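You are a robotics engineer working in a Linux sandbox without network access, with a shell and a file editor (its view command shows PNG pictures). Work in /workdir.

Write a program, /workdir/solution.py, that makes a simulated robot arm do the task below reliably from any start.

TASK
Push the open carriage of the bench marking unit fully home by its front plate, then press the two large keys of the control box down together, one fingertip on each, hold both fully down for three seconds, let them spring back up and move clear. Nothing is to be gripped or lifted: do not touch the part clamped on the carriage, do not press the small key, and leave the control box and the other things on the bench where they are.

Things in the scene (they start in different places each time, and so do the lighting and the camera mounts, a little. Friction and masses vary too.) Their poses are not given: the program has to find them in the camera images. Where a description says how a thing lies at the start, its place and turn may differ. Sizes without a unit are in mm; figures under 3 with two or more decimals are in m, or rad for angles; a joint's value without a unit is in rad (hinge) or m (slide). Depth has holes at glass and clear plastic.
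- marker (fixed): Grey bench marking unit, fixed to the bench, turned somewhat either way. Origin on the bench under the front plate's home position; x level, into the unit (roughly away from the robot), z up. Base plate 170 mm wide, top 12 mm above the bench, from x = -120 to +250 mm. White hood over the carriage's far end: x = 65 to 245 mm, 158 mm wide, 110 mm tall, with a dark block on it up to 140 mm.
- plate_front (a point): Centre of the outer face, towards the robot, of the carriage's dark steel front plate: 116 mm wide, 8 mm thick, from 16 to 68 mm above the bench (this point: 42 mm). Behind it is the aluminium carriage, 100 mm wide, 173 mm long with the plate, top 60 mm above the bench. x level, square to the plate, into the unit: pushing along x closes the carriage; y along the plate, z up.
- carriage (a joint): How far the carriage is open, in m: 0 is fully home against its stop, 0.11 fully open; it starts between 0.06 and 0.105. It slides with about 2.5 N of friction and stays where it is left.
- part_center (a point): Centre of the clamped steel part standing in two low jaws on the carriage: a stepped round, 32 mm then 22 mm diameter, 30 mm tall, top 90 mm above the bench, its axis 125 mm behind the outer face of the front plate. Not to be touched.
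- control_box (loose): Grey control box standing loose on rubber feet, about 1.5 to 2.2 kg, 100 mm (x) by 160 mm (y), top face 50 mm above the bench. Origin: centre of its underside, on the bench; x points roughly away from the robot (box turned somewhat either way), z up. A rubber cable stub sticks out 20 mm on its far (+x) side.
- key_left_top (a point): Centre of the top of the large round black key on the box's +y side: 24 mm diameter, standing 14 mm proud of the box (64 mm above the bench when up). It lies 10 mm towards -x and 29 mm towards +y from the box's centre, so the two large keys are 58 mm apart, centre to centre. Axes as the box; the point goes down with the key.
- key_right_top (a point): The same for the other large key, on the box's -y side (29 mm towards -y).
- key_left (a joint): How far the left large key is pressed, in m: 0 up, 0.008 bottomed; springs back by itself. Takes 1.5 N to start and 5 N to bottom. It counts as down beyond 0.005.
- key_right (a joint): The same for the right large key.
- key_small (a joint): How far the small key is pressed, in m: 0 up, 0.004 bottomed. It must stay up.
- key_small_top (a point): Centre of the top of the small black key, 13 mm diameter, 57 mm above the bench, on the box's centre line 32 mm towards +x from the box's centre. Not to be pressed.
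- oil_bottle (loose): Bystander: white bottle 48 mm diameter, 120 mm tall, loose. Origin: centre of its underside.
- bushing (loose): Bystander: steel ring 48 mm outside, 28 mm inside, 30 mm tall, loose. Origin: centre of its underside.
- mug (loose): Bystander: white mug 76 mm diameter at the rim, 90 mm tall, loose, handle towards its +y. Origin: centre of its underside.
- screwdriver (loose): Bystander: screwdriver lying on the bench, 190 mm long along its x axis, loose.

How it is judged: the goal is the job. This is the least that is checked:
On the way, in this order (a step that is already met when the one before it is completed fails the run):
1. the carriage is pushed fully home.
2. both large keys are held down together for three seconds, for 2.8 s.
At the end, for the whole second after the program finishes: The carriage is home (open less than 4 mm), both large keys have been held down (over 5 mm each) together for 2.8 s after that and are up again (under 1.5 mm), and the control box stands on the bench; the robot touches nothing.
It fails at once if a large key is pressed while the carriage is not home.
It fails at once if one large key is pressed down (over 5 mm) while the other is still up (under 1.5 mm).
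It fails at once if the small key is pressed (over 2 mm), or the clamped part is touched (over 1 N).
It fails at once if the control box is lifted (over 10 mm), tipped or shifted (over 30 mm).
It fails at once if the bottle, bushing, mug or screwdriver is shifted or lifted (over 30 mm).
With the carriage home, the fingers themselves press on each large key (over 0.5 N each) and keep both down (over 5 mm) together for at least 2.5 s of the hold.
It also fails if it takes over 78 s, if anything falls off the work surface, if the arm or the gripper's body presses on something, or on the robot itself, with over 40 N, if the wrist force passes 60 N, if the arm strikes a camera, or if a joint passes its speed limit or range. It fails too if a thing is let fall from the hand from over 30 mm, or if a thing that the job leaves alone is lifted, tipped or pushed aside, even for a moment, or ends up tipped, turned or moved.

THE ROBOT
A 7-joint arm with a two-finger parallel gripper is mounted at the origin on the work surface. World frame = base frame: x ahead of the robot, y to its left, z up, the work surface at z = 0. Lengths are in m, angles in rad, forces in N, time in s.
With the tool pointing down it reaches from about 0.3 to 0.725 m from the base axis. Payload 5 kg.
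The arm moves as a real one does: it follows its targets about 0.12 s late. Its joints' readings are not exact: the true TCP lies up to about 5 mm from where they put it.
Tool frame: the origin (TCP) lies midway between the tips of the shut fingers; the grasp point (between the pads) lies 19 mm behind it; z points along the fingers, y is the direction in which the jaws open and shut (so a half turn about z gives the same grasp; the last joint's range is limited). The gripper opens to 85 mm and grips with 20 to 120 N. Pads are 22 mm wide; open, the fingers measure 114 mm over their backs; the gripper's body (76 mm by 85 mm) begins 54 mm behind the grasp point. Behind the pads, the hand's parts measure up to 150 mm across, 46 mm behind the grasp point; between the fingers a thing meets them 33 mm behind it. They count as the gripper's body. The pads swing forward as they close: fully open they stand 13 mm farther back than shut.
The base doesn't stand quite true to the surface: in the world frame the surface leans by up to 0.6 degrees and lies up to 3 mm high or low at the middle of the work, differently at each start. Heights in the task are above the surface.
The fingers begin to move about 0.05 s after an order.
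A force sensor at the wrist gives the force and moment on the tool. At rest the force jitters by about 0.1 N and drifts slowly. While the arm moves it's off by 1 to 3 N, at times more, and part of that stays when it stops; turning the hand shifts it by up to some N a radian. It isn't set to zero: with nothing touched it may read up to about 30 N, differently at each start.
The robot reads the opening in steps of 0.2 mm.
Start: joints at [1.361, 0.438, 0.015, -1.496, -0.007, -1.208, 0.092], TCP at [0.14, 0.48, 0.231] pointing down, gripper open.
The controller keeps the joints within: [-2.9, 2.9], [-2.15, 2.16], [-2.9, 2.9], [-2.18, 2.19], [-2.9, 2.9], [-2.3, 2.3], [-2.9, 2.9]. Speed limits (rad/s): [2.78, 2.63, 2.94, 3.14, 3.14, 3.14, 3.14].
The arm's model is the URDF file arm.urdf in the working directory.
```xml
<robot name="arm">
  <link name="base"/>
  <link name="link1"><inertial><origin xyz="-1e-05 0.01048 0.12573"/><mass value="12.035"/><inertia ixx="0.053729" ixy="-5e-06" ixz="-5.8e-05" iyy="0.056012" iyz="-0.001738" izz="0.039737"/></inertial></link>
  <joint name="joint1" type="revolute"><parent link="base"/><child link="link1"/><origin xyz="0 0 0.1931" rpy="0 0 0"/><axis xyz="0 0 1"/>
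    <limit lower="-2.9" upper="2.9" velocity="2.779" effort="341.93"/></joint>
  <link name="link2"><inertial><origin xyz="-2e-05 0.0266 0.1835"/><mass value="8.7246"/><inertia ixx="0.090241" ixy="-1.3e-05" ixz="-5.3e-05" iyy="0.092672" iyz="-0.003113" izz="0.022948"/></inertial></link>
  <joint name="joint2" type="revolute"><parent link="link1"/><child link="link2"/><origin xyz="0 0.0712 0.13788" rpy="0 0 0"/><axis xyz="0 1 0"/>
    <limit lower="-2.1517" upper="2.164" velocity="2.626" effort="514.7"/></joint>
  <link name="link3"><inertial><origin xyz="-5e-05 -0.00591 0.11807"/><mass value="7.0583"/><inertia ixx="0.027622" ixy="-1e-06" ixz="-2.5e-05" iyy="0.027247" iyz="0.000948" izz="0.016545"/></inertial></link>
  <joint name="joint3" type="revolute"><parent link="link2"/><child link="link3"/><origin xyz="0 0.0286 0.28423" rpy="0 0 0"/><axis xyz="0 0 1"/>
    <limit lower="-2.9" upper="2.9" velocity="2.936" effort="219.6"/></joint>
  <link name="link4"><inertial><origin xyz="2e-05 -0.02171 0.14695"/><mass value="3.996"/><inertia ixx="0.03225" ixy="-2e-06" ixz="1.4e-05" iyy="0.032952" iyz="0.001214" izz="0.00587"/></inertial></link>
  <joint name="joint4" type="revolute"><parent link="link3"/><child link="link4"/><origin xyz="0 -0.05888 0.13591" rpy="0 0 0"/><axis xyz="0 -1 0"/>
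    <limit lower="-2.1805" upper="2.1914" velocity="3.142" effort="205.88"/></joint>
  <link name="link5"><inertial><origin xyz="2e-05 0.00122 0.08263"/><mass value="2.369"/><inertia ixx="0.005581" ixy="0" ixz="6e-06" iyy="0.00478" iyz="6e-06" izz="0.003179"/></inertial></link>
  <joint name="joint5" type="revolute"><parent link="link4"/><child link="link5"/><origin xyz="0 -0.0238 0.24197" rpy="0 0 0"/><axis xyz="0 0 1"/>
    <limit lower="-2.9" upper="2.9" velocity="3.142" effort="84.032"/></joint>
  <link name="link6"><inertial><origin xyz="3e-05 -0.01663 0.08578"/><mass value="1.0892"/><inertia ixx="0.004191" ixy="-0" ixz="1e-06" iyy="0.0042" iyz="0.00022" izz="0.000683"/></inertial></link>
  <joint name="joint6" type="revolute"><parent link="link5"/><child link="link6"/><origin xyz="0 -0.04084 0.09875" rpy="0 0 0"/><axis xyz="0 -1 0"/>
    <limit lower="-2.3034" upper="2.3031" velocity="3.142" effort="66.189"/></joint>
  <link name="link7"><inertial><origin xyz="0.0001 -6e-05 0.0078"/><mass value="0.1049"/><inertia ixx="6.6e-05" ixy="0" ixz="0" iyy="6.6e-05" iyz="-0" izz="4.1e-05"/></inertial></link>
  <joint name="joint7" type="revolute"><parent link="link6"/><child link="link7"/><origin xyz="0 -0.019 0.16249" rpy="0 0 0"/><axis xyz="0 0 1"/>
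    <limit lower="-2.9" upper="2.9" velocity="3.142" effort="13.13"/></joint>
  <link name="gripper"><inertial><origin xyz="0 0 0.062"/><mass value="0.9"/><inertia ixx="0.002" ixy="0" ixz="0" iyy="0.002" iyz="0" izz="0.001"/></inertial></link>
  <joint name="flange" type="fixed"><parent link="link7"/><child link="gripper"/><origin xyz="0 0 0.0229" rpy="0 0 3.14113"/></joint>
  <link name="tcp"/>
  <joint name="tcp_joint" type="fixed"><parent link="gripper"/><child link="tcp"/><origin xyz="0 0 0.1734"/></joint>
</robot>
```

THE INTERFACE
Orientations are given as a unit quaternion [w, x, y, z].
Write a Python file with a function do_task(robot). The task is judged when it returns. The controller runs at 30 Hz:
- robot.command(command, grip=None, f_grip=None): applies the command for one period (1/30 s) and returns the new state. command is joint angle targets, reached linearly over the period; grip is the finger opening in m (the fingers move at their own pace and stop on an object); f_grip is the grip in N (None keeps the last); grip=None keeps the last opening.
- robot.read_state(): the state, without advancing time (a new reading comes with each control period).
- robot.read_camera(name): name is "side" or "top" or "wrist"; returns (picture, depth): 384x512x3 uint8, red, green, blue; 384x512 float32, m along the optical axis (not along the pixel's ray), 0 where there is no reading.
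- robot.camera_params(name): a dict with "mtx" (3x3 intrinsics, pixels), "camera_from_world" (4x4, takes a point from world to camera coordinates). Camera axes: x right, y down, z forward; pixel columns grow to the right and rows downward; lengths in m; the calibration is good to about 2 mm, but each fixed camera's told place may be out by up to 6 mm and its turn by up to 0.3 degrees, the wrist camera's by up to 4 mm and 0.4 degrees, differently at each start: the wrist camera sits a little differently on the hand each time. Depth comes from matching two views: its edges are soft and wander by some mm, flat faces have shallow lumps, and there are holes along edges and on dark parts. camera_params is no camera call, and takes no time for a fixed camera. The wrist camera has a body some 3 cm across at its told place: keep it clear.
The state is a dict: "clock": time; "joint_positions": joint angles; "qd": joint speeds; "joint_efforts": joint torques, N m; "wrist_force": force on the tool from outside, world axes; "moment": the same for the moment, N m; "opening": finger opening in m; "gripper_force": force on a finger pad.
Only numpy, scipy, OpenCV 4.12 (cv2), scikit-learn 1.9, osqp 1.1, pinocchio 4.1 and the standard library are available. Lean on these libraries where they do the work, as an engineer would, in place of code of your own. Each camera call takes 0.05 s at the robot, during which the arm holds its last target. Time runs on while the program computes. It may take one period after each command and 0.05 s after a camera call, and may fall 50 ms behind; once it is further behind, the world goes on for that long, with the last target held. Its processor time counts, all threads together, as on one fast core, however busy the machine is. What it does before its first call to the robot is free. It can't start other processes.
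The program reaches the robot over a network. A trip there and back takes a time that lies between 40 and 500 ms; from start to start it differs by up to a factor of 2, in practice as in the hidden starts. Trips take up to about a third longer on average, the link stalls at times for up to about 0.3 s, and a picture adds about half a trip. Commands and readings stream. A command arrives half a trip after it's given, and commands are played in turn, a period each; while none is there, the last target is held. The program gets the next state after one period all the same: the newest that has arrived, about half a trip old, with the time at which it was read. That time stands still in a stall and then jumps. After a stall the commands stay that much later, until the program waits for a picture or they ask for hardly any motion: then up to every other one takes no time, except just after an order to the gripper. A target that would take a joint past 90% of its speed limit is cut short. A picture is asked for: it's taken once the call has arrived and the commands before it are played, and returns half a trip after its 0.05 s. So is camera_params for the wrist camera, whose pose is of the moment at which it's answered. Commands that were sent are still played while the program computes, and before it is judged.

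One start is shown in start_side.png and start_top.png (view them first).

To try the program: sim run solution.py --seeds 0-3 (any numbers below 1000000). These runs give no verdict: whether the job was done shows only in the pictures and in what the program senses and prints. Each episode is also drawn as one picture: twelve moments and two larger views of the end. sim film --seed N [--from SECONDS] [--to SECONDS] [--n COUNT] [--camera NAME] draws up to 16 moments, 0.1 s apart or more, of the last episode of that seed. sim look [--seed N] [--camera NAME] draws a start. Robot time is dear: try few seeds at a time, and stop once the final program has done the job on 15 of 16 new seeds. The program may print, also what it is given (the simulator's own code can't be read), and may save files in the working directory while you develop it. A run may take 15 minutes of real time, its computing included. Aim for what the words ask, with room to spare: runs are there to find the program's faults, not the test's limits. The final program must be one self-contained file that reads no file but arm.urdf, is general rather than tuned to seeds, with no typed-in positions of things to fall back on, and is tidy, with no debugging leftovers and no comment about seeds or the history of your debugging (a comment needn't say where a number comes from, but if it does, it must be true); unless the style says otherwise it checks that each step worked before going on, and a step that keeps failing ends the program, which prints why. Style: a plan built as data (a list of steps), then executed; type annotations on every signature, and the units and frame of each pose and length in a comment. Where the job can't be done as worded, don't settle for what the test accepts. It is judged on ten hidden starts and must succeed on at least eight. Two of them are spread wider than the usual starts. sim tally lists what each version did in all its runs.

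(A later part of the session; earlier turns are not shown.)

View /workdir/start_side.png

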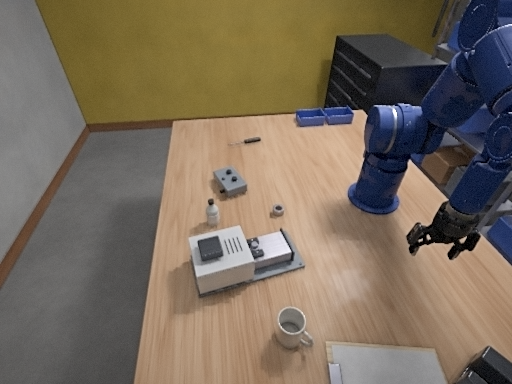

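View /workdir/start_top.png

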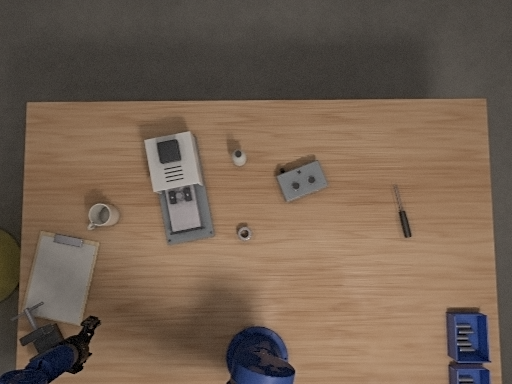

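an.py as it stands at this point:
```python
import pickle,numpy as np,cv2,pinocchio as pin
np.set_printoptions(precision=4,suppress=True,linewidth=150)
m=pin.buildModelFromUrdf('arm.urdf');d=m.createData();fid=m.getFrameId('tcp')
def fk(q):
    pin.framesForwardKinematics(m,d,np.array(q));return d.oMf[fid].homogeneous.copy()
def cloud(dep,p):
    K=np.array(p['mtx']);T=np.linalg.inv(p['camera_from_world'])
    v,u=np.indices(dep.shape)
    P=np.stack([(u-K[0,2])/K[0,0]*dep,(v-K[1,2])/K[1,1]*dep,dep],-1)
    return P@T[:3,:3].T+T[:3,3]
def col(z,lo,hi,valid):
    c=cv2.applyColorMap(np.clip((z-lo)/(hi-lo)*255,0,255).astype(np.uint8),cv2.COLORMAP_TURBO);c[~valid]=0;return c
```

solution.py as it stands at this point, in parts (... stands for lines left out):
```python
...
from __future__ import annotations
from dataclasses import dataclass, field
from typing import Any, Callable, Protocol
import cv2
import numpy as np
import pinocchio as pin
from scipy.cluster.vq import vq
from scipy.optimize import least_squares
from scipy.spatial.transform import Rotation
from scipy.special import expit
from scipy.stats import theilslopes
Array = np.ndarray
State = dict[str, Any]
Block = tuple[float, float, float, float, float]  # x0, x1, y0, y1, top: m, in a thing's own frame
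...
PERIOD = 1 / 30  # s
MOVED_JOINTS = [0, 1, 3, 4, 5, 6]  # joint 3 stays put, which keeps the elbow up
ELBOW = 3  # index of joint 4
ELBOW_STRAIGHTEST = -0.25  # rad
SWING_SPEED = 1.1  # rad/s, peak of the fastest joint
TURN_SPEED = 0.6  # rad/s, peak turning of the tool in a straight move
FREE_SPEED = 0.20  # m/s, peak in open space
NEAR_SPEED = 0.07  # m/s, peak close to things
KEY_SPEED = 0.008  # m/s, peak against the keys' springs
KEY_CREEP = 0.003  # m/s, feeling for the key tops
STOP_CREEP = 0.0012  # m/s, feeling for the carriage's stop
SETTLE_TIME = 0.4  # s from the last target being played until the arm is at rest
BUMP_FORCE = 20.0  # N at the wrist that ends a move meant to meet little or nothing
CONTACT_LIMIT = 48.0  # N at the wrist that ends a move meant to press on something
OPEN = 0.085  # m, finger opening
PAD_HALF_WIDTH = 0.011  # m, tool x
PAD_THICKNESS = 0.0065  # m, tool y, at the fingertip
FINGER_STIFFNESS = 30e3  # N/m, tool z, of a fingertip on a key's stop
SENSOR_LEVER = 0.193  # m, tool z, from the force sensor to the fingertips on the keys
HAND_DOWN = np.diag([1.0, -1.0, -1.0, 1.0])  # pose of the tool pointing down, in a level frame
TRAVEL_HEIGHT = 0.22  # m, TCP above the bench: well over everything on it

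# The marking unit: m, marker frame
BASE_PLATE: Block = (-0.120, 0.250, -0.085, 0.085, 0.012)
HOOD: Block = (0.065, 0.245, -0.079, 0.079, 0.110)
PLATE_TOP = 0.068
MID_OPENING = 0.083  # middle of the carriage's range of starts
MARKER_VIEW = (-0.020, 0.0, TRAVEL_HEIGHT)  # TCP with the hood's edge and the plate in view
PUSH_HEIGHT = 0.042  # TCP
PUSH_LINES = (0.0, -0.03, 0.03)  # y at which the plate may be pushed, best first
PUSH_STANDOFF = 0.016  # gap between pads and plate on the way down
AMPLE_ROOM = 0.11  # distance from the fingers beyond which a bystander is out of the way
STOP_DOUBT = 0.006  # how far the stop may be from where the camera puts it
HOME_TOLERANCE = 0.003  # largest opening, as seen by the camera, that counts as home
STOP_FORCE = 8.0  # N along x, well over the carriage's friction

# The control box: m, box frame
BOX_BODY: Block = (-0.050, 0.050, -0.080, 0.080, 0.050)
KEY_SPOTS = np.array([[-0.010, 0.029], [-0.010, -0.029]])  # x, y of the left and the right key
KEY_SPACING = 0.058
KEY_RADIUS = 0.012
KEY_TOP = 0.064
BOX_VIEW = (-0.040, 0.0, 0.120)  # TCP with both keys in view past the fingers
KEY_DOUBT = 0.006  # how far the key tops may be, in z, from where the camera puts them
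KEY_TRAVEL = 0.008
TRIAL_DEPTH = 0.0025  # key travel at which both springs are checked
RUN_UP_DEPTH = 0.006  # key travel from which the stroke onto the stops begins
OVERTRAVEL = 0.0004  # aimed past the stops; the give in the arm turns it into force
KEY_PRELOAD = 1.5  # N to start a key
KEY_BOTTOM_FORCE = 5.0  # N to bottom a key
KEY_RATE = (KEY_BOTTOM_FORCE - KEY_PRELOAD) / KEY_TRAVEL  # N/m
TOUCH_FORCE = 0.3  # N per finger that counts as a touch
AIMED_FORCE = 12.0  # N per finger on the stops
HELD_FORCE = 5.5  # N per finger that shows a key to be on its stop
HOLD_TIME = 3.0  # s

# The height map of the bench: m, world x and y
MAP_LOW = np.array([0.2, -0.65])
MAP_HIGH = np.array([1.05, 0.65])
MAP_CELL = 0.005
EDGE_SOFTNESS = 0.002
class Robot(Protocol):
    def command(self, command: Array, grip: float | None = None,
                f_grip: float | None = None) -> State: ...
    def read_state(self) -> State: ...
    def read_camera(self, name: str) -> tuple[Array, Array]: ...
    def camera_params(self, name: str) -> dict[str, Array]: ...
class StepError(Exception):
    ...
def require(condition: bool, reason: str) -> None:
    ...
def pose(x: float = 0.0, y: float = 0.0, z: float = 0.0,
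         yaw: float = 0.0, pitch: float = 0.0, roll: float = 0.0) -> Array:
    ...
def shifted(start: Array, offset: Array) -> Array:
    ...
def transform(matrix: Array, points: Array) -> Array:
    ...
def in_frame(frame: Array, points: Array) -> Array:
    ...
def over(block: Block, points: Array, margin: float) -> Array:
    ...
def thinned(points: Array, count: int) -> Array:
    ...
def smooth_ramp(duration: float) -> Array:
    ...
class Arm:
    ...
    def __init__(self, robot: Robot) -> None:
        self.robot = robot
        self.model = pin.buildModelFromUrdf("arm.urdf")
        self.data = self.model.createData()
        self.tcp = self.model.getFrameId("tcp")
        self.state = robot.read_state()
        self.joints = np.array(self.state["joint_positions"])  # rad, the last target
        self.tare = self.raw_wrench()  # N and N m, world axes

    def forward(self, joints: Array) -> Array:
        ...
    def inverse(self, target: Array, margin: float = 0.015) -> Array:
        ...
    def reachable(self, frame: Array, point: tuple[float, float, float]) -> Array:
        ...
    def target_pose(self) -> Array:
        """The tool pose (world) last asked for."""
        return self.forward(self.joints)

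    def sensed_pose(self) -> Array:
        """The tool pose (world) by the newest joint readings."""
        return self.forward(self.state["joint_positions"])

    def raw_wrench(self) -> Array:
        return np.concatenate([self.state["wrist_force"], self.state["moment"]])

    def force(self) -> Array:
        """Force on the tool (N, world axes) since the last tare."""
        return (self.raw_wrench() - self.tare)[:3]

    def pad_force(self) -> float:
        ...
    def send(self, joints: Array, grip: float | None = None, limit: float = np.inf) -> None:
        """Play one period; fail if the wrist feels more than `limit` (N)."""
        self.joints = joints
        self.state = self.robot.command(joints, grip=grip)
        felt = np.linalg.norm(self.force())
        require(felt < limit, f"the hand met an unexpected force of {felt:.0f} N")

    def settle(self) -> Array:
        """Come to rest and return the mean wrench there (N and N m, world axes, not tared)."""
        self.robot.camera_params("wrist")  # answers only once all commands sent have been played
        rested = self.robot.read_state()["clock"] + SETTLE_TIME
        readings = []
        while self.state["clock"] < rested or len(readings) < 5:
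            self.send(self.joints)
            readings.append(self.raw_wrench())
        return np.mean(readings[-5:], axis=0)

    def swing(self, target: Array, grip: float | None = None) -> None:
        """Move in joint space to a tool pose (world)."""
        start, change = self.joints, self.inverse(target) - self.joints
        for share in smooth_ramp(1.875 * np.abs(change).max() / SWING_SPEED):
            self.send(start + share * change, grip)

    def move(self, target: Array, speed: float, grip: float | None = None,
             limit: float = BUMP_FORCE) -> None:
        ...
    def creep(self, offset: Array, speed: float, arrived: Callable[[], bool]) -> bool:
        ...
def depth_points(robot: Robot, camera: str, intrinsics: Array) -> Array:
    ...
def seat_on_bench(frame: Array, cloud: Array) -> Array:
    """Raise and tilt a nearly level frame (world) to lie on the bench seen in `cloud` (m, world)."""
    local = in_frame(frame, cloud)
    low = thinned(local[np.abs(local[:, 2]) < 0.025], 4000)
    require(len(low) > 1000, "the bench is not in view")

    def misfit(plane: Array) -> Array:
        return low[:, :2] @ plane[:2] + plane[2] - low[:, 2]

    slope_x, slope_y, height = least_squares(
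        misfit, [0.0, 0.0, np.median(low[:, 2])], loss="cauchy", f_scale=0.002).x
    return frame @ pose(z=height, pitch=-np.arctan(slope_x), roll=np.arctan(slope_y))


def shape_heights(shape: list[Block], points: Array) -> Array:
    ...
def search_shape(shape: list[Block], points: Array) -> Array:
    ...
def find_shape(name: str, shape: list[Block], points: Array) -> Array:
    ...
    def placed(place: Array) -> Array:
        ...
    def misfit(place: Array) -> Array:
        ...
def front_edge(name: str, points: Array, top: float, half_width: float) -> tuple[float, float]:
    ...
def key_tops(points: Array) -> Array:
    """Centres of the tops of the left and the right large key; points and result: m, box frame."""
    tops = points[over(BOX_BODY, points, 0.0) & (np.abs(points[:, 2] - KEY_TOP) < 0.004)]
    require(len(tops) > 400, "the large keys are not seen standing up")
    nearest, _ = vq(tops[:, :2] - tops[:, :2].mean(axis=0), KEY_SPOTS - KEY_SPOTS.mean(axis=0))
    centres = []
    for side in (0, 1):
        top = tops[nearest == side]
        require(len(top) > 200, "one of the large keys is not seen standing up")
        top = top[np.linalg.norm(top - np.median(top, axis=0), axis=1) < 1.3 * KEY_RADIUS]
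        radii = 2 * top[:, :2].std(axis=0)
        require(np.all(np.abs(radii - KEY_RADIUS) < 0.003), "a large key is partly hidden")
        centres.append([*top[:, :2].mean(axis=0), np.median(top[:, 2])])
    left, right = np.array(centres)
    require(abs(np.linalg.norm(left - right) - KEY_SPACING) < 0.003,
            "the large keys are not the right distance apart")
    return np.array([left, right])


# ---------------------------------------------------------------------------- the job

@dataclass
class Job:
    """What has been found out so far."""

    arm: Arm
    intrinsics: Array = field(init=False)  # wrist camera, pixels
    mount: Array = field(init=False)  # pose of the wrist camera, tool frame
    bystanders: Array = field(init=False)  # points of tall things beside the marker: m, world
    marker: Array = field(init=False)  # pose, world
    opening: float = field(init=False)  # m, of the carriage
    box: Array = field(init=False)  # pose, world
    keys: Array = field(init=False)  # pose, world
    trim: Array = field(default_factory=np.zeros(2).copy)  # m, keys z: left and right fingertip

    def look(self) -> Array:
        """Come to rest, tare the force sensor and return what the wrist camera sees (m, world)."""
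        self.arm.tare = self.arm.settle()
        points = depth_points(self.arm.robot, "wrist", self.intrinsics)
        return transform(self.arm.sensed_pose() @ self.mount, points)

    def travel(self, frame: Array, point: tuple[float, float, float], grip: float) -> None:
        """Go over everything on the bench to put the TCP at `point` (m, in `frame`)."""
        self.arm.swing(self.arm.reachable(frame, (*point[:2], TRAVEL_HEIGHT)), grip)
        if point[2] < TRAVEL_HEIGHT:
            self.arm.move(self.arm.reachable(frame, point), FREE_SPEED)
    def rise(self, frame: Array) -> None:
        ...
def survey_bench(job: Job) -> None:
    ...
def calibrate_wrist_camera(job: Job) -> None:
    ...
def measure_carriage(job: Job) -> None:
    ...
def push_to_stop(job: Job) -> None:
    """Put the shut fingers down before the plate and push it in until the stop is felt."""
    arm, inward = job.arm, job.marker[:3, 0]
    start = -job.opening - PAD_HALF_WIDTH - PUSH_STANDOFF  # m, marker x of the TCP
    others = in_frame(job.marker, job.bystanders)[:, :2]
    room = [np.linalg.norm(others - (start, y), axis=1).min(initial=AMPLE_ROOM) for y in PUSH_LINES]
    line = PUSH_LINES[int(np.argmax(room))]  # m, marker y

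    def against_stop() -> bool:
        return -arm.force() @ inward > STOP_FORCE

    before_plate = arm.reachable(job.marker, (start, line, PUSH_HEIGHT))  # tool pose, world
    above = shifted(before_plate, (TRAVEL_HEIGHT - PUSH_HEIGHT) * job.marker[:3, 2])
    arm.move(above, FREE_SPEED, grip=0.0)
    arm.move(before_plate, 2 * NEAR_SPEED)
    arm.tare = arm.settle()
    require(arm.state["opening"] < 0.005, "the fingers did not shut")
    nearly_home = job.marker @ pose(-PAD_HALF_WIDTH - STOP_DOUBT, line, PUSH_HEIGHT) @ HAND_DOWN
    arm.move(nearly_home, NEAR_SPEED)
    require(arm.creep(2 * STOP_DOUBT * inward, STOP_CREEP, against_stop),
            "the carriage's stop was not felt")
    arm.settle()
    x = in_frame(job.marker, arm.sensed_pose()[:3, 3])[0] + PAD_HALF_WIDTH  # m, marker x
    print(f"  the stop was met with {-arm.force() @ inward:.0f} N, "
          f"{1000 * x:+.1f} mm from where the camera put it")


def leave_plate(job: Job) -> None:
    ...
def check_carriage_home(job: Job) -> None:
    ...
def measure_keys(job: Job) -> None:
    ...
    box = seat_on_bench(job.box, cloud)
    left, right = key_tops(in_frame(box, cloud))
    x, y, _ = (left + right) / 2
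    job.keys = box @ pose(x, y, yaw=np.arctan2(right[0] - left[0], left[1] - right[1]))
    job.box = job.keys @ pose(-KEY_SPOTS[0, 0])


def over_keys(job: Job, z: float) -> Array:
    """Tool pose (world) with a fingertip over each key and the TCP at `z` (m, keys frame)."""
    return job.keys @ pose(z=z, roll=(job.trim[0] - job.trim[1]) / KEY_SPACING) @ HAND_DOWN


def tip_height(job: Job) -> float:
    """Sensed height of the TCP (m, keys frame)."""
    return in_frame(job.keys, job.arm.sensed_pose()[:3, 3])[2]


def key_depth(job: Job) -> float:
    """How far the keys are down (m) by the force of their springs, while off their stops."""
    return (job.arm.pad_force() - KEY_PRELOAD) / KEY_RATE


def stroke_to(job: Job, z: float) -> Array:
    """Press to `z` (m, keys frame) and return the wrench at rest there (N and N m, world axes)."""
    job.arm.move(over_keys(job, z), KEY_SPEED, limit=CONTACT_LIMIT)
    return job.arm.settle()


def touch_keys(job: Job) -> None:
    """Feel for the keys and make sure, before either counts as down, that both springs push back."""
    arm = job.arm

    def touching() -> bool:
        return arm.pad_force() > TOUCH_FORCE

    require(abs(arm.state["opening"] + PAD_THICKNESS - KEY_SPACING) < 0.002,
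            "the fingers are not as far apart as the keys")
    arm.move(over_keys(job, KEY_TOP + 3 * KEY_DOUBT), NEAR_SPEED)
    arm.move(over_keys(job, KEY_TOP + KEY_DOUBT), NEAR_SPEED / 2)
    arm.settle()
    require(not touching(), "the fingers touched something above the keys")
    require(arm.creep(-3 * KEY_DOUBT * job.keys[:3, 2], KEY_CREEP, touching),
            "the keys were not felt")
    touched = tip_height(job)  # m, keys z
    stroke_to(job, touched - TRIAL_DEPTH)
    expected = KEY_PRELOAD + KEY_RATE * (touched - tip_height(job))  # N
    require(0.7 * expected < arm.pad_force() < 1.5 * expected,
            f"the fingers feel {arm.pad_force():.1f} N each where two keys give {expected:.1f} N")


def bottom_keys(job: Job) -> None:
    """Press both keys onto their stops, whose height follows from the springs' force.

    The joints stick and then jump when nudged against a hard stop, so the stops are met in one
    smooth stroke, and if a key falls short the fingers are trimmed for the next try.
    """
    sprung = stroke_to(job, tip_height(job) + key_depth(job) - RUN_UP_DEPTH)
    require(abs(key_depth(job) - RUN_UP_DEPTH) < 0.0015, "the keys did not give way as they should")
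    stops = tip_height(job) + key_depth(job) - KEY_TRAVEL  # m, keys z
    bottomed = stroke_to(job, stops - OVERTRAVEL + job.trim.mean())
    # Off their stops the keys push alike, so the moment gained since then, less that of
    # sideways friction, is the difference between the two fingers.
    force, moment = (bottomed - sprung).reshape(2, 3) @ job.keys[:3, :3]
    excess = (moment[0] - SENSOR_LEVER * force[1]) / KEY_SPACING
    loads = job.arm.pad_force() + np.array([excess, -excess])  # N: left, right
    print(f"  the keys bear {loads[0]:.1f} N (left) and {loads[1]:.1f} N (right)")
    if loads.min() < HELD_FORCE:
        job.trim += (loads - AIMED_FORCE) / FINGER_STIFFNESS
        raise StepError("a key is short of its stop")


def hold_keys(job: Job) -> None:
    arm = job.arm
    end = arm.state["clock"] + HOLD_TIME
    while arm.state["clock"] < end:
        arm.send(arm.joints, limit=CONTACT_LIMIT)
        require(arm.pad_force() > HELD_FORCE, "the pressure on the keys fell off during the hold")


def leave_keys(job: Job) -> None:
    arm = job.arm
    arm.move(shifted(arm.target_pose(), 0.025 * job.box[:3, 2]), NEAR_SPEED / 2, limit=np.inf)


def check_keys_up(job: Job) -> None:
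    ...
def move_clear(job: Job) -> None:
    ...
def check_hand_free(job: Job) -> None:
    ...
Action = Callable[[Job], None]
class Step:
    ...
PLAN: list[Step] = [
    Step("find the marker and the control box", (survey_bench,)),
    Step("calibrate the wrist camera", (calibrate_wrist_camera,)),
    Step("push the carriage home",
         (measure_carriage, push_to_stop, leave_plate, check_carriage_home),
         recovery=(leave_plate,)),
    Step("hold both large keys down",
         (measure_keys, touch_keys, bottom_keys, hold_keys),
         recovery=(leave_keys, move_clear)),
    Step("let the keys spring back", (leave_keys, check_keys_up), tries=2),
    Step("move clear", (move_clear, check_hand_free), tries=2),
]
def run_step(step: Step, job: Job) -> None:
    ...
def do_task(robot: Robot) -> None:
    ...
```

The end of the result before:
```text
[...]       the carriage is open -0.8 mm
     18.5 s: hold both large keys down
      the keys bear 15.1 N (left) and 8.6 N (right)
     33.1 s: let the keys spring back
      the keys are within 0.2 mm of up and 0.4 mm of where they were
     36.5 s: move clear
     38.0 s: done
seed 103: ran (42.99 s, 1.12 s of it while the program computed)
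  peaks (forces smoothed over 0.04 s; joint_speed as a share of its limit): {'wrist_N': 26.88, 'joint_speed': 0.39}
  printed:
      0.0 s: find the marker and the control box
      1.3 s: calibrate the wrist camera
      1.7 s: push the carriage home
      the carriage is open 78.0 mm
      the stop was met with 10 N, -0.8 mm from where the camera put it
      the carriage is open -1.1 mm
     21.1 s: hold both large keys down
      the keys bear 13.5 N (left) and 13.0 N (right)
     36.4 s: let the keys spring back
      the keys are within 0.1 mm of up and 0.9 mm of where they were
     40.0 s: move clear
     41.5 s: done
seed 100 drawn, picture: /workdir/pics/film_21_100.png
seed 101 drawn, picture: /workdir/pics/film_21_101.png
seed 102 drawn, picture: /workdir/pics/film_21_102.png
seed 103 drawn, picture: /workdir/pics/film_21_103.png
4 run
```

```bash
cd /workdir; sed -i 's/^HOME_TOLERANCE = 0.003 /HOME_TOLERANCE = 0.0015 /' solution.py; grep -n ^HOME_TOL solution.py; sim run solution.py --seeds 200-205 | grep -v -E "s: (find|calib|push|hold|let|move)|printed|drawn"
```

View /workdir/pics/film_21_102.png

```text
67:HOME_TOLERANCE = 0.0015  # largest opening, as seen by the camera, that counts as home
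seed 200: ran (62.32 s, 1.39 s of it while the program computed)
  peaks (forces smoothed over 0.04 s; joint_speed as a share of its limit): {'wrist_N': 24.22, 'joint_speed': 0.42}
      the carriage is open 71.1 mm
      the stop was met with 10 N, -2.2 mm from where the camera put it
      the carriage is open -0.5 mm
      the keys bear 5.9 N (left) and 3.6 N (right)
      try 1 of 3 failed: a key is short of its stop
      the keys bear 4.8 N (left) and 18.5 N (right)
      try 2 of 3 failed: a key is short of its stop
      the keys bear 18.5 N (left) and 5.4 N (right)
      try 3 of 3 failed: a key is short of its stop
    STOPPED: could not hold both large keys down: a key is short of its stop
seed 201: ran (42.09 s, 1.68 s of it while the program computed)
  peaks (forces smoothed over 0.04 s; joint_speed as a share of its limit): {'wrist_N': 25.19, 'joint_speed': 0.39}
      the carriage is open 85.3 mm
      the stop was met with 10 N, -1.6 mm from where the camera put it
      the carriage is open -0.7 mm
      the keys bear 18.6 N (left) and 6.2 N (right)
      the keys are within 0.1 mm of up and 1.2 mm of where they were
     40.6 s: done
seed 202: ran (41.24 s, 0.82 s of it while the program computed)
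  peaks (forces smoothed over 0.04 s; joint_speed as a share of its limit): {'wrist_N': 23.95, 'joint_speed': 0.4}
      the carriage is open 84.7 mm
      the stop was met with 12 N, -1.8 mm from where the camera put it
      the carriage is open -0.7 mm
      the keys bear 16.2 N (left) and 7.3 N (right)
      the keys are within 0.3 mm of up and 0.9 mm of where they were
     39.8 s: done
seed 203: ran (39.3 s, 0.86 s of it while the program computed)
  peaks (forces smoothed over 0.04 s; joint_speed as a share of its limit): {'wrist_N': 24.57, 'joint_speed': 0.36}
      the carriage is open 78.3 mm
      the stop was met with 13 N, -2.7 mm from where the camera put it
      the carriage is open -0.9 mm
      the keys bear 11.7 N (left) and 12.5 N (right)
      the keys are within 0.1 mm of up and 0.7 mm of where they were
     37.9 s: done
seed 204: ran (41.75 s, 1.35 s of it while the program computed)
  peaks (forces smoothed over 0.04 s; joint_speed as a share of its limit): {'wrist_N': 19.44, 'joint_speed': 0.39}
      the carriage is open 96.0 mm
      the stop was met with 10 N, -1.5 mm from where the camera put it
      the carriage is open -1.2 mm
      the keys bear 9.6 N (left) and 9.0 N (right)
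      the keys are within 0.2 mm of up and 0.7 mm of where they were
     40.3 s: done
seed 205: ran (42.99 s, 0.75 s of it while the program computed)
  peaks (forces smoothed over 0.04 s; joint_speed as a share of its limit): {'wrist_N': 23.57, 'joint_speed': 0.41}
      the carriage is open 102.8 mm
      the stop was met with 10 N, -1.1 mm from where the camera put it
      the carriage is open -0.7 mm
      the keys bear 14.3 N (left) and 8.8 N (right)
      the keys are within 0.2 mm of up and 0.9 mm of where they were
     41.5 s: done
6 run
```

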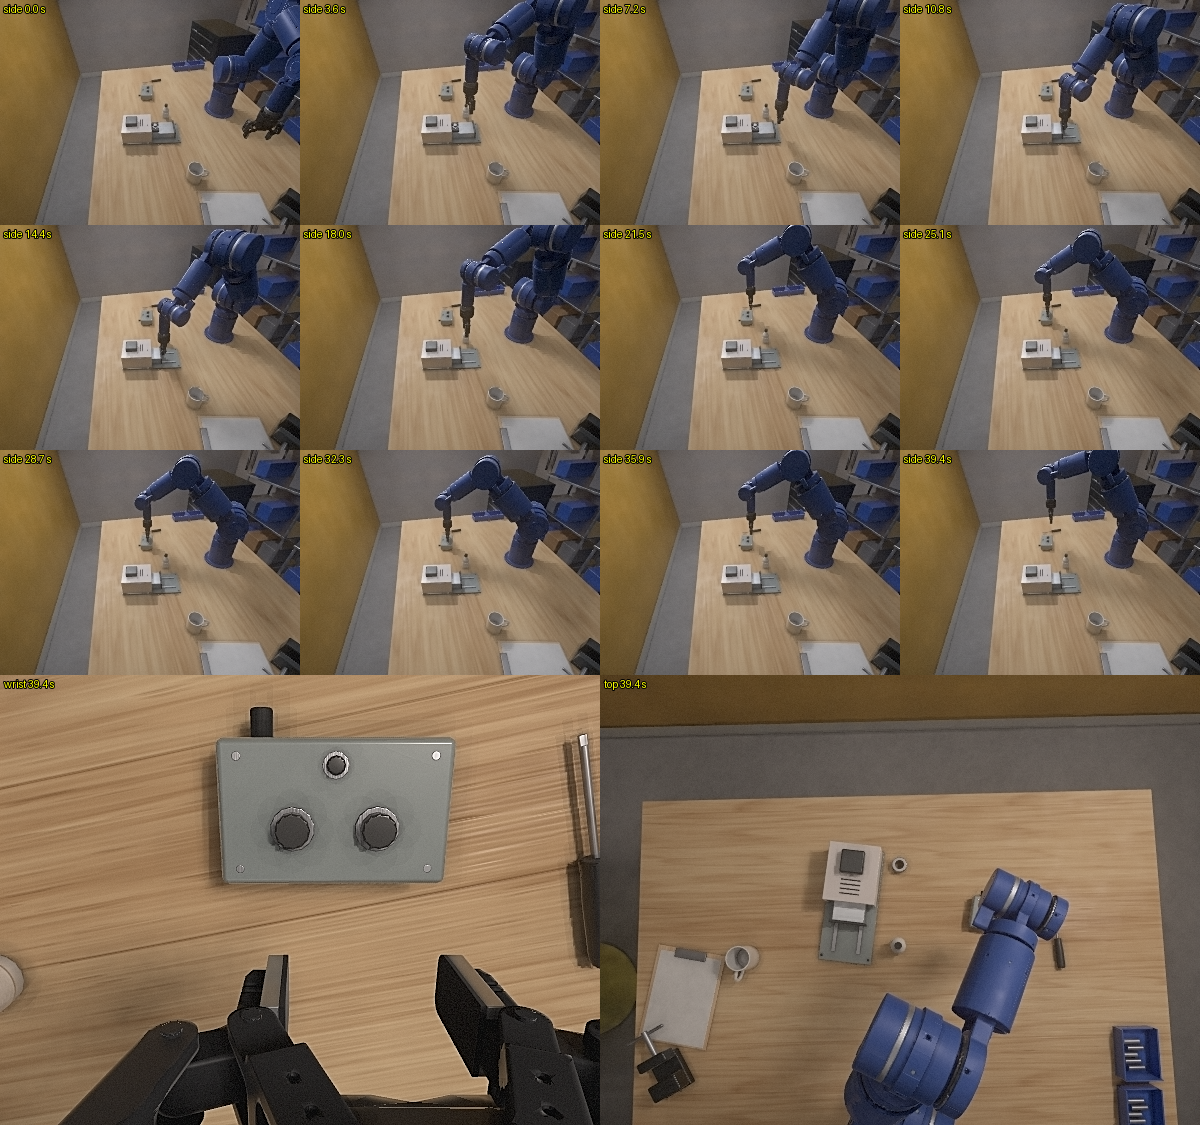

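```bash
cd /workdir; cat solution.py devtail.py > dev.py; sim run dev.py --seeds 200 | grep -E "bear|DEV|saved|ran|peaks"; python3 - <<'E'
from an import *
np.set_printoptions(precision=2)
o=pickle.load(open('data/r6.pkl','rb'));K=o['job']['keys'];Ki=np.linalg.inv(K);print(K[:3,3],o['job']['trim']*1e3);w0=None
for q,s in o['log'][::4]:
    A=Ki@fk(q);B=Ki@fk(s['joint_positions']);w=np.r_[s['wrist_force'],s['moment']];g=s['gripper_force']
    if g==0: w0=w;continue
    if np.hypot(*A[:2,3])<.01 and A[2,3]<.07:
        f,mo=(w-w0).reshape(2,3)@K[:3,:3];e=(mo[0]-.193*f[1])/.058
        print('%.2f cmd %.2f %.2f'%(s['clock'],A[2,3]*1e3,A[2,1]*58),B[:3,3]*1e3,'tilt %.2f'%(B[2,1]*58),f,'%.2f  L %.1f R %.1f'%(g,g+e,g-e),(s['joint_positions']-q)[[0,1,3,4,5]]*1e3)
E
```

```text
seed 200: ran (39.96 s, 0.88 s of it while the program computed)
  peaks (forces smoothed over 0.04 s; joint_speed as a share of its limit): {'wrist_N': 21.22, 'joint_speed': 0.4}
      the keys bear 5.9 N (left) and 14.6 N (right)
       DEV key down by 8.16
       DEV key down by 8.31
    saved 6
[ 0.63 -0.25  0.  ] [0. 0.]
26.70 cmd 62.27 -0.00 [-0.05 -0.62 63.04] tilt 0.08 [ 0.01 -0.43  2.57] 1.35  L 3.2 R -0.5 [ 0.2  -0.69  0.51 -0.66 -1.19]
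26.83 cmd 61.79 -0.00 [-0.06 -0.62 62.72] tilt 0.08 [-0.49 -0.33  2.92] 1.49  L 2.8 R 0.2 [ 0.17 -0.9   0.55 -0.59 -1.44]
26.98 cmd 61.04 -0.00 [-0.02 -0.59 62.41] tilt 0.08 [-0.88 -0.38  3.25] 1.63  L 3.0 R 0.3 [ 0.23 -1.43  0.85 -0.62 -2.16]
27.09 cmd 60.71 -0.00 [-0.02 -0.52 61.95] tilt 0.06 [-0.46 -3.69  3.8 ] 1.84  L 4.1 R -0.4 [ 0.19 -1.31  0.75 -0.26 -1.9 ]
27.32 cmd 60.71 -0.00 [-0.04 -0.49 60.85] tilt 0.06 [-0.34 -3.93  4.77] 2.30  L 4.0 R 0.6 [ 0.18  0.02  0.12 -0.21 -0.06]
27.46 cmd 60.71 -0.00 [-0.07 -0.44 60.78] tilt 0.06 [-0.44 -3.91  4.5 ] 2.31  L 3.8 R 0.8 [ 0.26  0.09  0.05 -0.19 -0.01]
27.60 cmd 60.71 -0.00 [-0.07 -0.53 60.8 ] tilt 0.06 [ 0.03 -4.03  4.53] 2.31  L 4.3 R 0.3 [ 0.19  0.11  0.1  -0.27 -0.03]
27.71 cmd 60.67 -0.00 [-0.05 -0.51 60.79] tilt 0.06 [ 0.14 -4.05  4.75] 2.32  L 4.4 R 0.3 [ 0.18  0.05  0.1  -0.19 -0.03]
27.86 cmd 60.32 -0.00 [-0.05 -0.51 60.82] tilt 0.06 [ 0.18 -4.07  4.62] 2.32  L 4.5 R 0.1 [ 0.21 -0.39  0.33 -0.2  -0.68]
28.00 cmd 59.57 -0.00 [-0.08 -0.49 60.76] tilt 0.06 [ 0.8  -3.92  4.73] 2.32  L 3.9 R 0.8 [ 0.2  -1.21  0.81 -0.2  -2.09]
28.14 cmd 58.56 -0.00 [-0.02 -0.54 60.61] tilt 0.06 [-1.29 -4.31  4.78] 2.41  L 5.1 R -0.3 [ 0.19 -2.44  0.89 -0.23 -2.97]
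28.26 cmd 57.58 -0.00 [-0.05 -0.54 59.75] tilt 0.06 [-2.13 -4.25  5.46] 2.79  L 5.0 R 0.6 [ 0.18 -2.56  1.01 -0.18 -3.29]
28.41 cmd 56.92 -0.00 [-0.06 -0.49 58.31] tilt 0.06 [-1.73 -4.47  7.21] 3.42  L 5.6 R 1.3 [ 0.24 -1.46  0.89 -0.12 -2.32]
28.54 cmd 56.68 -0.00 [-0.02 -0.5  57.52] tilt 0.06 [-1.48 -4.42  8.03] 3.77  L 5.2 R 2.4 [ 0.19 -0.82  0.53 -0.13 -1.21]
28.80 cmd 56.66 -0.00 [-0.06 -0.42 56.86] tilt 0.05 [-1.84 -4.65  8.3 ] 4.02  L 6.1 R 1.9 [ 0.25 -0.07  0.1  -0.12 -0.16]
28.92 cmd 56.66 -0.00 [-0.06 -0.44 56.85] tilt 0.06 [-1.85 -4.6   8.24] 4.02  L 6.0 R 2.0 [ 0.25 -0.05  0.09 -0.18 -0.13]
29.06 cmd 56.66 -0.00 [-0.04 -0.47 56.85] tilt 0.05 [-1.91 -4.57  8.35] 4.02  L 5.8 R 2.2 [ 0.18 -0.06  0.11 -0.17 -0.12]
29.18 cmd 56.66 -0.00 [-0.05 -0.5  56.89] tilt 0.06 [-1.83 -4.69  8.35] 4.02  L 6.3 R 1.7 [ 0.18 -0.11  0.11 -0.18 -0.15]
29.31 cmd 56.34 -0.00 [-0.05 -0.47 56.87] tilt 0.06 [-1.87 -4.59  8.19] 4.02  L 6.2 R 1.9 [ 0.24 -0.45  0.34 -0.17 -0.77]
29.46 cmd 55.45 -0.00 [-0.04 -0.48 56.86] tilt 0.06 [-1.73 -4.68  8.28] 4.02  L 6.4 R 1.7 [ 0.2  -1.49  0.93 -0.14 -2.38]
29.59 cmd 54.56 -0.00 [-0.05 -0.48 56.89] tilt 0.06 [-1.84 -4.68  8.44] 4.02  L 6.3 R 1.8 [ 0.23 -2.57  1.5  -0.07 -4.03]
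29.73 cmd 54.24 -0.00 [-0.07 -0.48 55.84] tilt 0.06 [-2.73 -4.79  8.79] 4.50  L 6.6 R 2.4 [ 0.23 -1.89  0.65 -0.09 -2.38]
29.98 cmd 54.23 -0.00 [-0.04 -0.47 54.91] tilt 0.06 [-3.97 -3.79 20.5 ] 10.24  L 7.8 R 12.7 [ 0.24 -0.61  0.45 -0.15 -1.  ]
30.12 cmd 54.23 -0.00 [-0.03 -0.5  54.94] tilt 0.06 [-4.1  -3.94 20.54] 10.26  L 8.3 R 12.3 [ 0.23 -0.64  0.46 -0.15 -1.02]
30.25 cmd 54.23 -0.00 [-0.01 -0.46 54.94] tilt 0.06 [-4.11 -3.97 20.49] 10.27  L 8.5 R 12.1 [ 0.27 -0.65  0.46 -0.18 -0.99]
30.58 cmd 54.23 -0.00 [-0.02 -0.49 54.93] tilt 0.06 [-4.11 -3.96 20.4 ] 10.26  L 8.5 R 12.0 [ 0.24 -0.63  0.47 -0.13 -1.  ]
30.73 cmd 54.23 -0.00 [-0.05 -0.45 54.9 ] tilt 0.06 [-4.11 -4.05 20.52] 10.26  L 8.9 R 11.6 [ 0.27 -0.59  0.45 -0.11 -1.02]
30.86 cmd 54.23 -0.00 [-0.02 -0.47 54.93] tilt 0.06 [-4.06 -3.83 20.48] 10.26  L 8.1 R 12.4 [ 0.31 -0.6   0.5  -0.15 -1.02]
30.88 cmd 54.23 -0.00 [-0.02 -0.45 54.93] tilt 0.06 [-4.08 -3.77 20.58] 10.26  L 7.8 R 12.8 [ 0.29 -0.64  0.46 -0.18 -1.  ]
30.88 cmd 54.23 -0.00 [-0.02 -0.45 54.93] tilt 0.06 [-4.08 -3.77 20.58] 10.26  L 7.8 R 12.8 [ 0.29 -0.64  0.46 -0.18 -1.  ]
31.25 cmd 54.23 -0.00 [ 0.   -0.47 54.94] tilt 0.06 [-4.04 -3.78 20.54] 10.26  L 7.8 R 12.7 [ 0.24 -0.64  0.49 -0.14 -0.98]
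31.38 cmd 54.23 -0.00 [-0.01 -0.48 54.94] tilt 0.06 [-4.04 -3.88 20.45] 10.27  L 8.2 R 12.3 [ 0.26 -0.64  0.48 -0.14 -1.  ]
31.52 cmd 54.23 -0.00 [-0.02 -0.47 54.96] tilt 0.06 [-3.94 -3.8  20.43] 10.26  L 8.1 R 12.4 [ 0.26 -0.68  0.48 -0.11 -1.02]
31.64 cmd 54.23 -0.00 [-0.03 -0.46 54.93] tilt 0.06 [-3.98 -3.92 20.21] 10.26  L 8.3 R 12.2 [ 0.22 -0.64  0.46 -0.13 -1.02]
31.78 cmd 54.23 -0.00 [-0.   -0.46 54.94] tilt 0.06 [-4.01 -3.83 20.41] 10.26  L 8.0 R 12.5 [ 0.26 -0.63  0.51 -0.15 -1.02]
31.91 cmd 54.23 -0.00 [-0.04 -0.48 54.9 ] tilt 0.06 [-3.91 -3.8  20.34] 10.26  L 7.8 R 12.7 [ 0.23 -0.6   0.45 -0.15 -1.01]
32.06 cmd 54.23 -0.00 [-0.04 -0.51 54.92] tilt 0.06 [-3.89 -3.71 20.42] 10.26  L 7.5 R 13.0 [ 0.24 -0.61  0.46 -0.18 -1.02]
32.20 cmd 54.23 -0.00 [-0.05 -0.49 54.92] tilt 0.06 [-3.97 -3.69 20.48] 10.26  L 7.6 R 13.0 [ 0.25 -0.62  0.45 -0.15 -1.03]
32.32 cmd 54.23 -0.00 [-0.01 -0.46 54.95] tilt 0.06 [-4.   -3.72 20.43] 10.26  L 7.9 R 12.7 [ 0.27 -0.65  0.47 -0.14 -0.99]
32.46 cmd 54.23 -0.00 [-0.02 -0.53 54.94] tilt 0.06 [-4.18 -3.8  20.35] 10.26  L 7.8 R 12.7 [ 0.2  -0.61  0.52 -0.21 -1.04]
32.58 cmd 54.23 -0.00 [-0.02 -0.48 54.93] tilt 0.06 [-4.38 -3.98 20.31] 10.26  L 8.7 R 11.9 [ 0.24 -0.62  0.48 -0.14 -1.  ]
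32.73 cmd 54.23 -0.00 [-0.01 -0.45 54.94] tilt 0.06 [-4.08 -3.78 20.36] 10.26  L 7.9 R 12.7 [ 0.27 -0.63  0.5  -0.13 -1.01]
32.86 cmd 54.23 -0.00 [-0.05 -0.45 54.89] tilt 0.06 [-4.12 -3.85 20.34] 10.26  L 8.1 R 12.5 [ 0.26 -0.59  0.43 -0.12 -0.99]
32.98 cmd 54.23 -0.00 [-0.01 -0.46 54.93] tilt 0.06 [-4.18 -3.75 20.45] 10.26  L 7.8 R 12.8 [ 0.26 -0.63  0.49 -0.13 -1.  ]
33.12 cmd 54.23 -0.00 [-0.04 -0.48 54.91] tilt 0.06 [-4.15 -3.81 20.45] 10.26  L 8.0 R 12.6 [ 0.23 -0.61  0.47 -0.14 -1.02]
33.26 cmd 54.23 -0.00 [-0.02 -0.52 54.92] tilt 0.06 [-4.19 -3.9  20.36] 10.26  L 8.3 R 12.3 [ 0.21 -0.61  0.46 -0.18 -0.97]
33.40 cmd 54.26 -0.00 [-0.02 -0.47 54.94] tilt 0.06 [-4.15 -3.86 20.41] 10.26  L 8.1 R 12.4 [ 0.26 -0.62  0.43 -0.15 -0.93]
33.52 cmd 54.85 -0.00 [ 0.01 -0.47 54.92] tilt 0.06 [-4.2  -3.77 20.36] 10.26  L 7.8 R 12.7 [ 0.22  0.15  0.13 -0.15  0.16]
33.65 cmd 56.66 -0.00 [ 0.   -0.49 54.92] tilt 0.06 [-4.14 -3.81 20.32] 10.26  L 8.0 R 12.5 [ 0.23  2.27 -1.11 -0.22  3.54]
33.79 cmd 59.78 -0.00 [-0.04 -0.51 54.93] tilt 0.06 [-4.1  -3.77 20.31] 10.26  L 7.9 R 12.6 [ 0.19  5.88 -3.27 -0.33  9.23]
33.92 cmd 63.90 -0.00 [-0.05 -0.5  54.93] tilt 0.06 [-4.   -3.85 20.44] 10.26  L 8.3 R 12.2 [ 0.16 10.63 -6.2  -0.44 16.87]
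34.05 cmd 68.44 -0.00 [-0.05 -0.48 54.95] tilt 0.06 [-1.78 -3.85 19.92] 10.02  L 7.4 R 12.7 [ 0.08 15.75 -9.55 -0.54 25.3 ]
```

```bash
cd /workdir; python3 - <<'E'
from an import *
import solution as S
np.set_printoptions(precision=2)
def meas(cloud,keys):
    P=S.in_frame(S.seat_on_bench(keys@S.pose(z=.05),cloud),cloud);out=[]
    for y in(.029,-.029):
        z=P[(np.hypot(P[:,0],P[:,1]-y)<.009)&(P[:,2]<.016),2];out+=[len(z),*(14-np.percentile(z,[25,40,50])*1e3)]
    return np.array(out)
for n in range(7):
    o=pickle.load(open(f'data/r{n}.pkl','rb'));j=o['job']
    for name,(im,dep),s in o['pics']:
        if s['gripper_force']>4:
            print(n,round(s['gripper_force'],1),meas(S.transform(fk(s['joint_positions'])@j['mount'],__import__('core').unproject(dep,j['intrinsics'])),j['keys']))
o=pickle.load(open('data/e0.pkl','rb'))
for k in('hover','down'):
    im,dep,p,s=o[k];c=S.transform(np.linalg.inv(p['camera_from_world']),__import__('core').unproject(dep,p['mtx']))+o['K'][:3,:3]@[.0035,.0006,0];print(k,meas(c,o['K']@S.pose(z=-.064)))
E
```

```text
0 10.4 [500.     8.41   8.13   7.95 719.     8.24   7.79   7.34]
1 15.5 [463.     8.28   8.03   7.82 842.     8.36   7.85   7.39]
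2 12.0 [526.     8.22   7.91   7.78 689.     8.26   7.85   7.47]
3 20.7 [497.     8.49   8.13   7.89 831.     8.56   7.99   7.42]
4 19.5 [ 346.      8.21    7.71    7.28 1181.      8.61    8.28    8.04]
5 12.4 [386.     8.2    7.87   7.63 875.     8.41   7.98   7.46]
6 10.3 [475.     8.36   8.07   7.9  696.     8.44   8.1    7.86]
hover [409.     0.27  -0.04  -0.22 579.     0.33   0.08  -0.04]
down [476.     8.46   8.22   8.02 741.     8.28   7.88   7.54]
```

```bash
cd /workdir; python3 - <<'E'
from an import *
import solution as S, core
np.set_printoptions(precision=2)
def meas(cloud,keys):
    P=S.in_frame(S.seat_on_bench(keys@S.pose(z=.05),cloud),cloud);out=[]
    for y in(.029,-.029):
        z=P[(np.hypot(P[:,0],P[:,1]-y)<.009)&(P[:,2]<.016),2];f=z[z<np.percentile(z,10)+.0012];out+=[len(f),14-np.median(f)*1e3]
    return np.array(out)
for n in range(7):
    o=pickle.load(open(f'data/r{n}.pkl','rb'));j=o['job']
    for name,(im,dep),s in o['pics']:
        if s['gripper_force']>4:
            c=S.transform(fk(s['joint_positions'])@j['mount'],core.unproject(dep,j['intrinsics']))
            print(n,round(s['gripper_force'],1),meas(c,j['keys']),' frame off by 2.5 mm:',meas(c,j['keys']@S.pose(.0025,.0025))[1::2],meas(c,j['keys']@S.pose(-.0025,-.0025))[1::2])
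o=pickle.load(open('data/e0.pkl','rb'))
for k in('hover','down'):
    im,dep,p,s=o[k];c=S.transform(np.linalg.inv(p['camera_from_world']),core.unproject(dep,p['mtx']))+o['K'][:3,:3]@[.0035,.0006,0];print(k,meas(c,o['K']@S.pose(z=-.064)))
E
```

```text
0 10.4 [329.     8.27 344.     8.28]  frame off by 2.5 mm: [10.52  9.33] [8.58 8.09]
1 15.5 [282.     8.17 375.     8.46]  frame off by 2.5 mm: [10.88 10.8 ] [8.4  8.43]
2 12.0 [339.     8.08 330.     8.28]  frame off by 2.5 mm: [10.81 10.82] [8.15 8.06]
3 20.7 [277.     8.43 355.     8.67]  frame off by 2.5 mm: [11.03 10.91] [8.45 8.51]
4 19.5 [165.     8.22 662.     8.53]  frame off by 2.5 mm: [10.91 10.86] [8.38 8.53]
5 12.4 [213.     8.15 409.     8.44]  frame off by 2.5 mm: [10.85 10.75] [8.31 8.43]
6 10.3 [296.     8.22 395.     8.39]  frame off by 2.5 mm: [10.63 10.74] [8.59 8.32]
hover [275.     0.11 415.     0.16]
down [309.     8.33 369.     8.28]
```

```bash
cd /workdir; python3 - <<'E'
s=open('solution.py').read()
def rep(a,b):
    global s
    assert s.count(a)==1,a
    s=s.replace(a,b)
i=s.index("def over_keys");j=s.index("def leave_keys")
s=s[:i]+'''def tip_height(job: Job) -> float:
    """Sensed height of the TCP (m, keys frame)."""
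    return in_frame(job.keys, job.arm.sensed_pose()[:3, 3])[2]


def lower_to(job: Job, z: float, speed: float, limit: float = BUMP_FORCE) -> None:
    """With a fingertip over each key, bring the TCP to `z` (m, keys frame) at `speed` (m/s)."""
    job.arm.move(job.keys @ pose(z=z) @ HAND_DOWN, speed, limit=limit)


def touch_keys(job: Job) -> None:
    """Feel for the keys and make sure, before either counts as down, that both springs push back."""
    arm = job.arm

    def touching() -> bool:
        return arm.pad_force() > TOUCH_FORCE

    require(abs(arm.state["opening"] + PAD_THICKNESS - KEY_SPACING) < 0.002,
            "the fingers are not as far apart as the keys")
    lower_to(job, KEY_TOP + 3 * KEY_DOUBT, NEAR_SPEED)
    lower_to(job, KEY_TOP + KEY_DOUBT, NEAR_SPEED / 2)
    arm.settle()
    require(not touching(), "the fingers touched something above the keys")
    require(arm.creep(-3 * KEY_DOUBT * job.keys[:3, 2], KEY_CREEP, touching),
            "the keys were not felt")
    touched = tip_height(job)  # m, keys z
    lower_to(job, touched - TRIAL_DEPTH, KEY_SPEED)
    arm.settle()
    expected = KEY_PRELOAD + KEY_RATE * (touched - tip_height(job))  # N
    require(0.7 * expected < arm.pad_force() < 1.5 * expected,
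            f"the fingers feel {arm.pad_force():.1f} N each where two keys give {expected:.1f} N")


def bottom_keys(job: Job) -> None:
    """Press both keys onto their stops, whose height follows from the springs' force.

    The joints stick and then jump when nudged against a hard stop, so the stops are met in one
    smooth stroke; the hand creeps on only if that leaves the force short.
    """
    arm = job.arm

    def firm() -> bool:
        return arm.pad_force() > FIRM_FORCE

    depth = (arm.pad_force() - KEY_PRELOAD) / KEY_RATE  # m of key travel so far
    stops = tip_height(job) + depth - KEY_TRAVEL  # m, keys z
    lower_to(job, stops - OVERTRAVEL, KEY_SPEED, CONTACT_LIMIT)
    arm.settle()
    require(arm.creep(-0.003 * job.keys[:3, 2], BOTTOM_CREEP, firm), "the keys did not bottom")


def hold_keys(job: Job) -> None:
    """Keep still for the hold, seeing that each key is fully down and feeling that they stay so."""
    arm = job.arm
    end = arm.state["clock"] + HOLD_TIME
    cloud = job.picture()
    lid = seat_on_surface(job.keys @ pose(z=BOX_BODY[4]), cloud)  # pose, world
    left, right = key_depths(in_frame(lid, cloud))
    print(f"  the keys are down {1000 * left:.1f} mm (left) and {1000 * right:.1f} mm (right) "
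          f"under {arm.pad_force():.0f} N a finger")
    require(min(left, right) > KEY_TRAVEL - DOWN_TOLERANCE, "a key is short of its stop")
    while arm.state["clock"] < end:
        arm.send(arm.joints, limit=CONTACT_LIMIT)
        require(arm.pad_force() > KEY_BOTTOM_FORCE, "the keys came off their stops during the hold")


'''+s[j:]
rep('''

# ---------------------------------------------------------------------------- the job
''','''

def key_depths(points: Array) -> list[float]:
    """How far the left and the right key are down (m), from their tops beside the fingertips.

    Points: m, in the keys frame raised to the top face of the box.
    """
    proud = KEY_TOP - BOX_BODY[4]  # m, of a key that is up
    in_range = points[(points[:, 2] > proud - KEY_TRAVEL - 0.0012) & (points[:, 2] < proud + 0.002)]
    depths = []
    for y in KEY_SPOTS[:, 1]:
        z = in_range[np.hypot(in_range[:, 0], in_range[:, 1] - y) < 0.7 * KEY_RADIUS, 2]
        require(len(z) > 50, "a pressed key is not in view")
        top = z[z < np.percentile(z, 10) + 0.0012]  # what is higher is the finger
        depths.append(proud - np.median(top))
    return depths


# ---------------------------------------------------------------------------- the job
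''')
rep('''    trim: Array = field(default_factory=np.zeros(2).copy)  # m, keys z: left and right fingertip
''','')
rep('''    def look(self) -> Array:
        """Come to rest, tare the force sensor and return what the wrist camera sees (m, world)."""
        self.arm.tare = self.arm.settle()
        points = depth_points(self.arm.robot, "wrist", self.intrinsics)
        return transform(self.arm.sensed_pose() @ self.mount, points)
''','''    def picture(self) -> Array:
        """What the wrist camera sees with the arm at rest (m, world)."""
        points = depth_points(self.arm.robot, "wrist", self.intrinsics)
        return transform(self.arm.sensed_pose() @ self.mount, points)

    def look(self) -> Array:
        """With the hand free: come to rest, tare the force sensor and take a picture (m, world)."""
        self.arm.settle()
        self.arm.zero_force()
        return self.picture()
''')
rep("    arm.tare = arm.settle()\n","    arm.settle()\n    arm.zero_force()\n")
rep("        self.tare = self.raw_wrench()  # N and N m, world axes\n",'        self.tare = np.array(self.state["wrist_force"])  # N, world axes\n')
rep('''    def raw_wrench(self) -> Array:
        return np.concatenate([self.state["wrist_force"], self.state["moment"]])
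''','''    def zero_force(self) -> None:
        self.tare = np.array(self.state["wrist_force"])
''')
rep('''since the last tare."""
        return (self.raw_wrench() - self.tare)[:3]''','''since it was last zeroed."""
        return np.asarray(self.state["wrist_force"]) - self.tare''')
i=s.index("    def settle(");j=s.index("    def swing(")
s=s[:i]+'''    def settle(self) -> None:
        """Hold the target until the arm is at rest and the state shows it."""
        self.robot.camera_params("wrist")  # answers only once all commands sent have been played
        rested = self.robot.read_state()["clock"] + SETTLE_TIME
        while self.state["clock"] < rested:
            self.send(self.joints)

'''+s[j:]
s=s.replace("seat_on_bench","seat_on_surface")
rep('''"""Raise and tilt a nearly level frame (world) to lie on the bench seen in `cloud` (m, world)."""''','''"""Raise and tilt a frame (world) to lie on the flat surface near it in `cloud` (m, world)."""''')
rep('"the bench is not in view"','"the expected flat surface is not in view"')
rep("FINGER_STIFFNESS = 30e3  # N/m, tool z, of a fingertip on a key's stop\n","")
rep("SENSOR_LEVER = 0.193  # m, tool z, from the force sensor to the fingertips on the keys\n","")
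rep("RUN_UP_DEPTH = 0.006  # key travel from which the stroke onto the stops begins\n","")
rep("AIMED_FORCE = 12.0  # N per finger on the stops\nHELD_FORCE = 5.5  # N per finger that shows a key to be on its stop\n","FIRM_FORCE = 7.5  # N per finger that shows the stops to be reached\n")
rep("KEY_PRELOAD = 1.5","DOWN_TOLERANCE = 0.0005  # largest shortfall, as seen by the camera, that counts as fully down\nKEY_PRELOAD = 1.5")
rep("STOP_CREEP =","BOTTOM_CREEP = 0.0006  # m/s, feeling for the keys' stops\nSTOP_CREEP =")
open('solution.py','w').write(s)
E
python3 - <<'E'
from an import *
import solution as S, core
for n in range(7):
    o=pickle.load(open(f'data/r{n}.pkl','rb'));j=o['job']
    for name,(im,dep),s in o['pics']:
        if s['gripper_force']>4:
            c=S.transform(fk(s['joint_positions'])@j['mount'],core.unproject(dep,j['intrinsics']))
            print(n,[np.round(np.array(S.key_depths(S.in_frame(S.seat_on_surface(j['keys']@S.pose(d,e,.05),c),c)))*1e3,2) for d,e in((0,0),(.0025,.0025),(-.0025,-.0025),(.0025,-.0025),(-.0025,.0025))])
E
sim run solution.py --seeds 200 | grep -v -E "printed|drawn"; sim run solution.py --seeds 3 | grep -v -E "printed|drawn"
```

```text
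0 [array([8.2 , 8.21]), array([8.27, 8.32]), array([8.3 , 8.08]), array([8.36, 8.23]), array([8.22, 8.3 ])]
1 [array([8.13, 8.34]), array([8.29, 8.42]), array([8.23, 8.22]), array([8.28, 8.32]), array([8.18, 8.39])]
2 [array([8.01, 8.18]), array([8.12, 8.34]), array([8.13, 7.99]), array([8.17, 8.35]), array([8.08, 8.32])]
3 [array([8.35, 8.43]), array([8.23, 8.53]), array([8.35, 8.34]), array([8.36, 8.37]), array([8.24, 8.55])]
seed 200: ran (42.2 s, 1.39 s of it while the program computed)
  peaks (forces smoothed over 0.04 s; joint_speed as a share of its limit): {'wrist_N': 27.76, 'joint_speed': 0.42}
      0.0 s: find the marker and the control box
      1.6 s: calibrate the wrist camera
      1.9 s: push the carriage home
      the carriage is open 71.1 mm
      the stop was met with 10 N, -2.2 mm from where the camera put it
      the carriage is open -0.5 mm
     17.8 s: hold both large keys down
      the keys are down 8.1 mm (left) and 8.3 mm (right) under 8 N a finger
     35.6 s: let the keys spring back
      the keys are within 0.1 mm of up and 1.0 mm of where they were
     39.3 s: move clear
     40.8 s: done
1 run
seed 3: ran (46.87 s, 1.56 s of it while the program computed)
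  peaks (forces smoothed over 0.04 s; joint_speed as a share of its limit): {'wrist_N': 22.73, 'joint_speed': 0.39}
      0.0 s: find the marker and the control box
      1.7 s: calibrate the wrist camera
      2.2 s: push the carriage home
      the carriage is open 85.1 mm
      the stop was met with 9 N, +0.2 mm from where the camera put it
      the carriage is open -0.8 mm
     22.9 s: hold both large keys down
      the keys are down 8.1 mm (left) and 8.3 mm (right) under 11 N a finger
     40.2 s: let the keys spring back
      the keys are within 0.2 mm of up and 1.1 mm of where they were
     43.9 s: move clear
     45.4 s: done
1 run
Traceback (most recent call last):
  File "<stdin>", line 8, in <module>
  File "/workdir/solution.py", line 386, in key_depths
    require(len(z) > 50, "a pressed key is not in view")
    ~~~~~~~^^^^^^^^^^^^^^^^^^^^^^^^^^^^^^^^^^^^^^^^^^^^^
  File "/workdir/solution.py", line 112, in require
    raise StepError(reason)
solution.StepError: a pressed key is not in view
```

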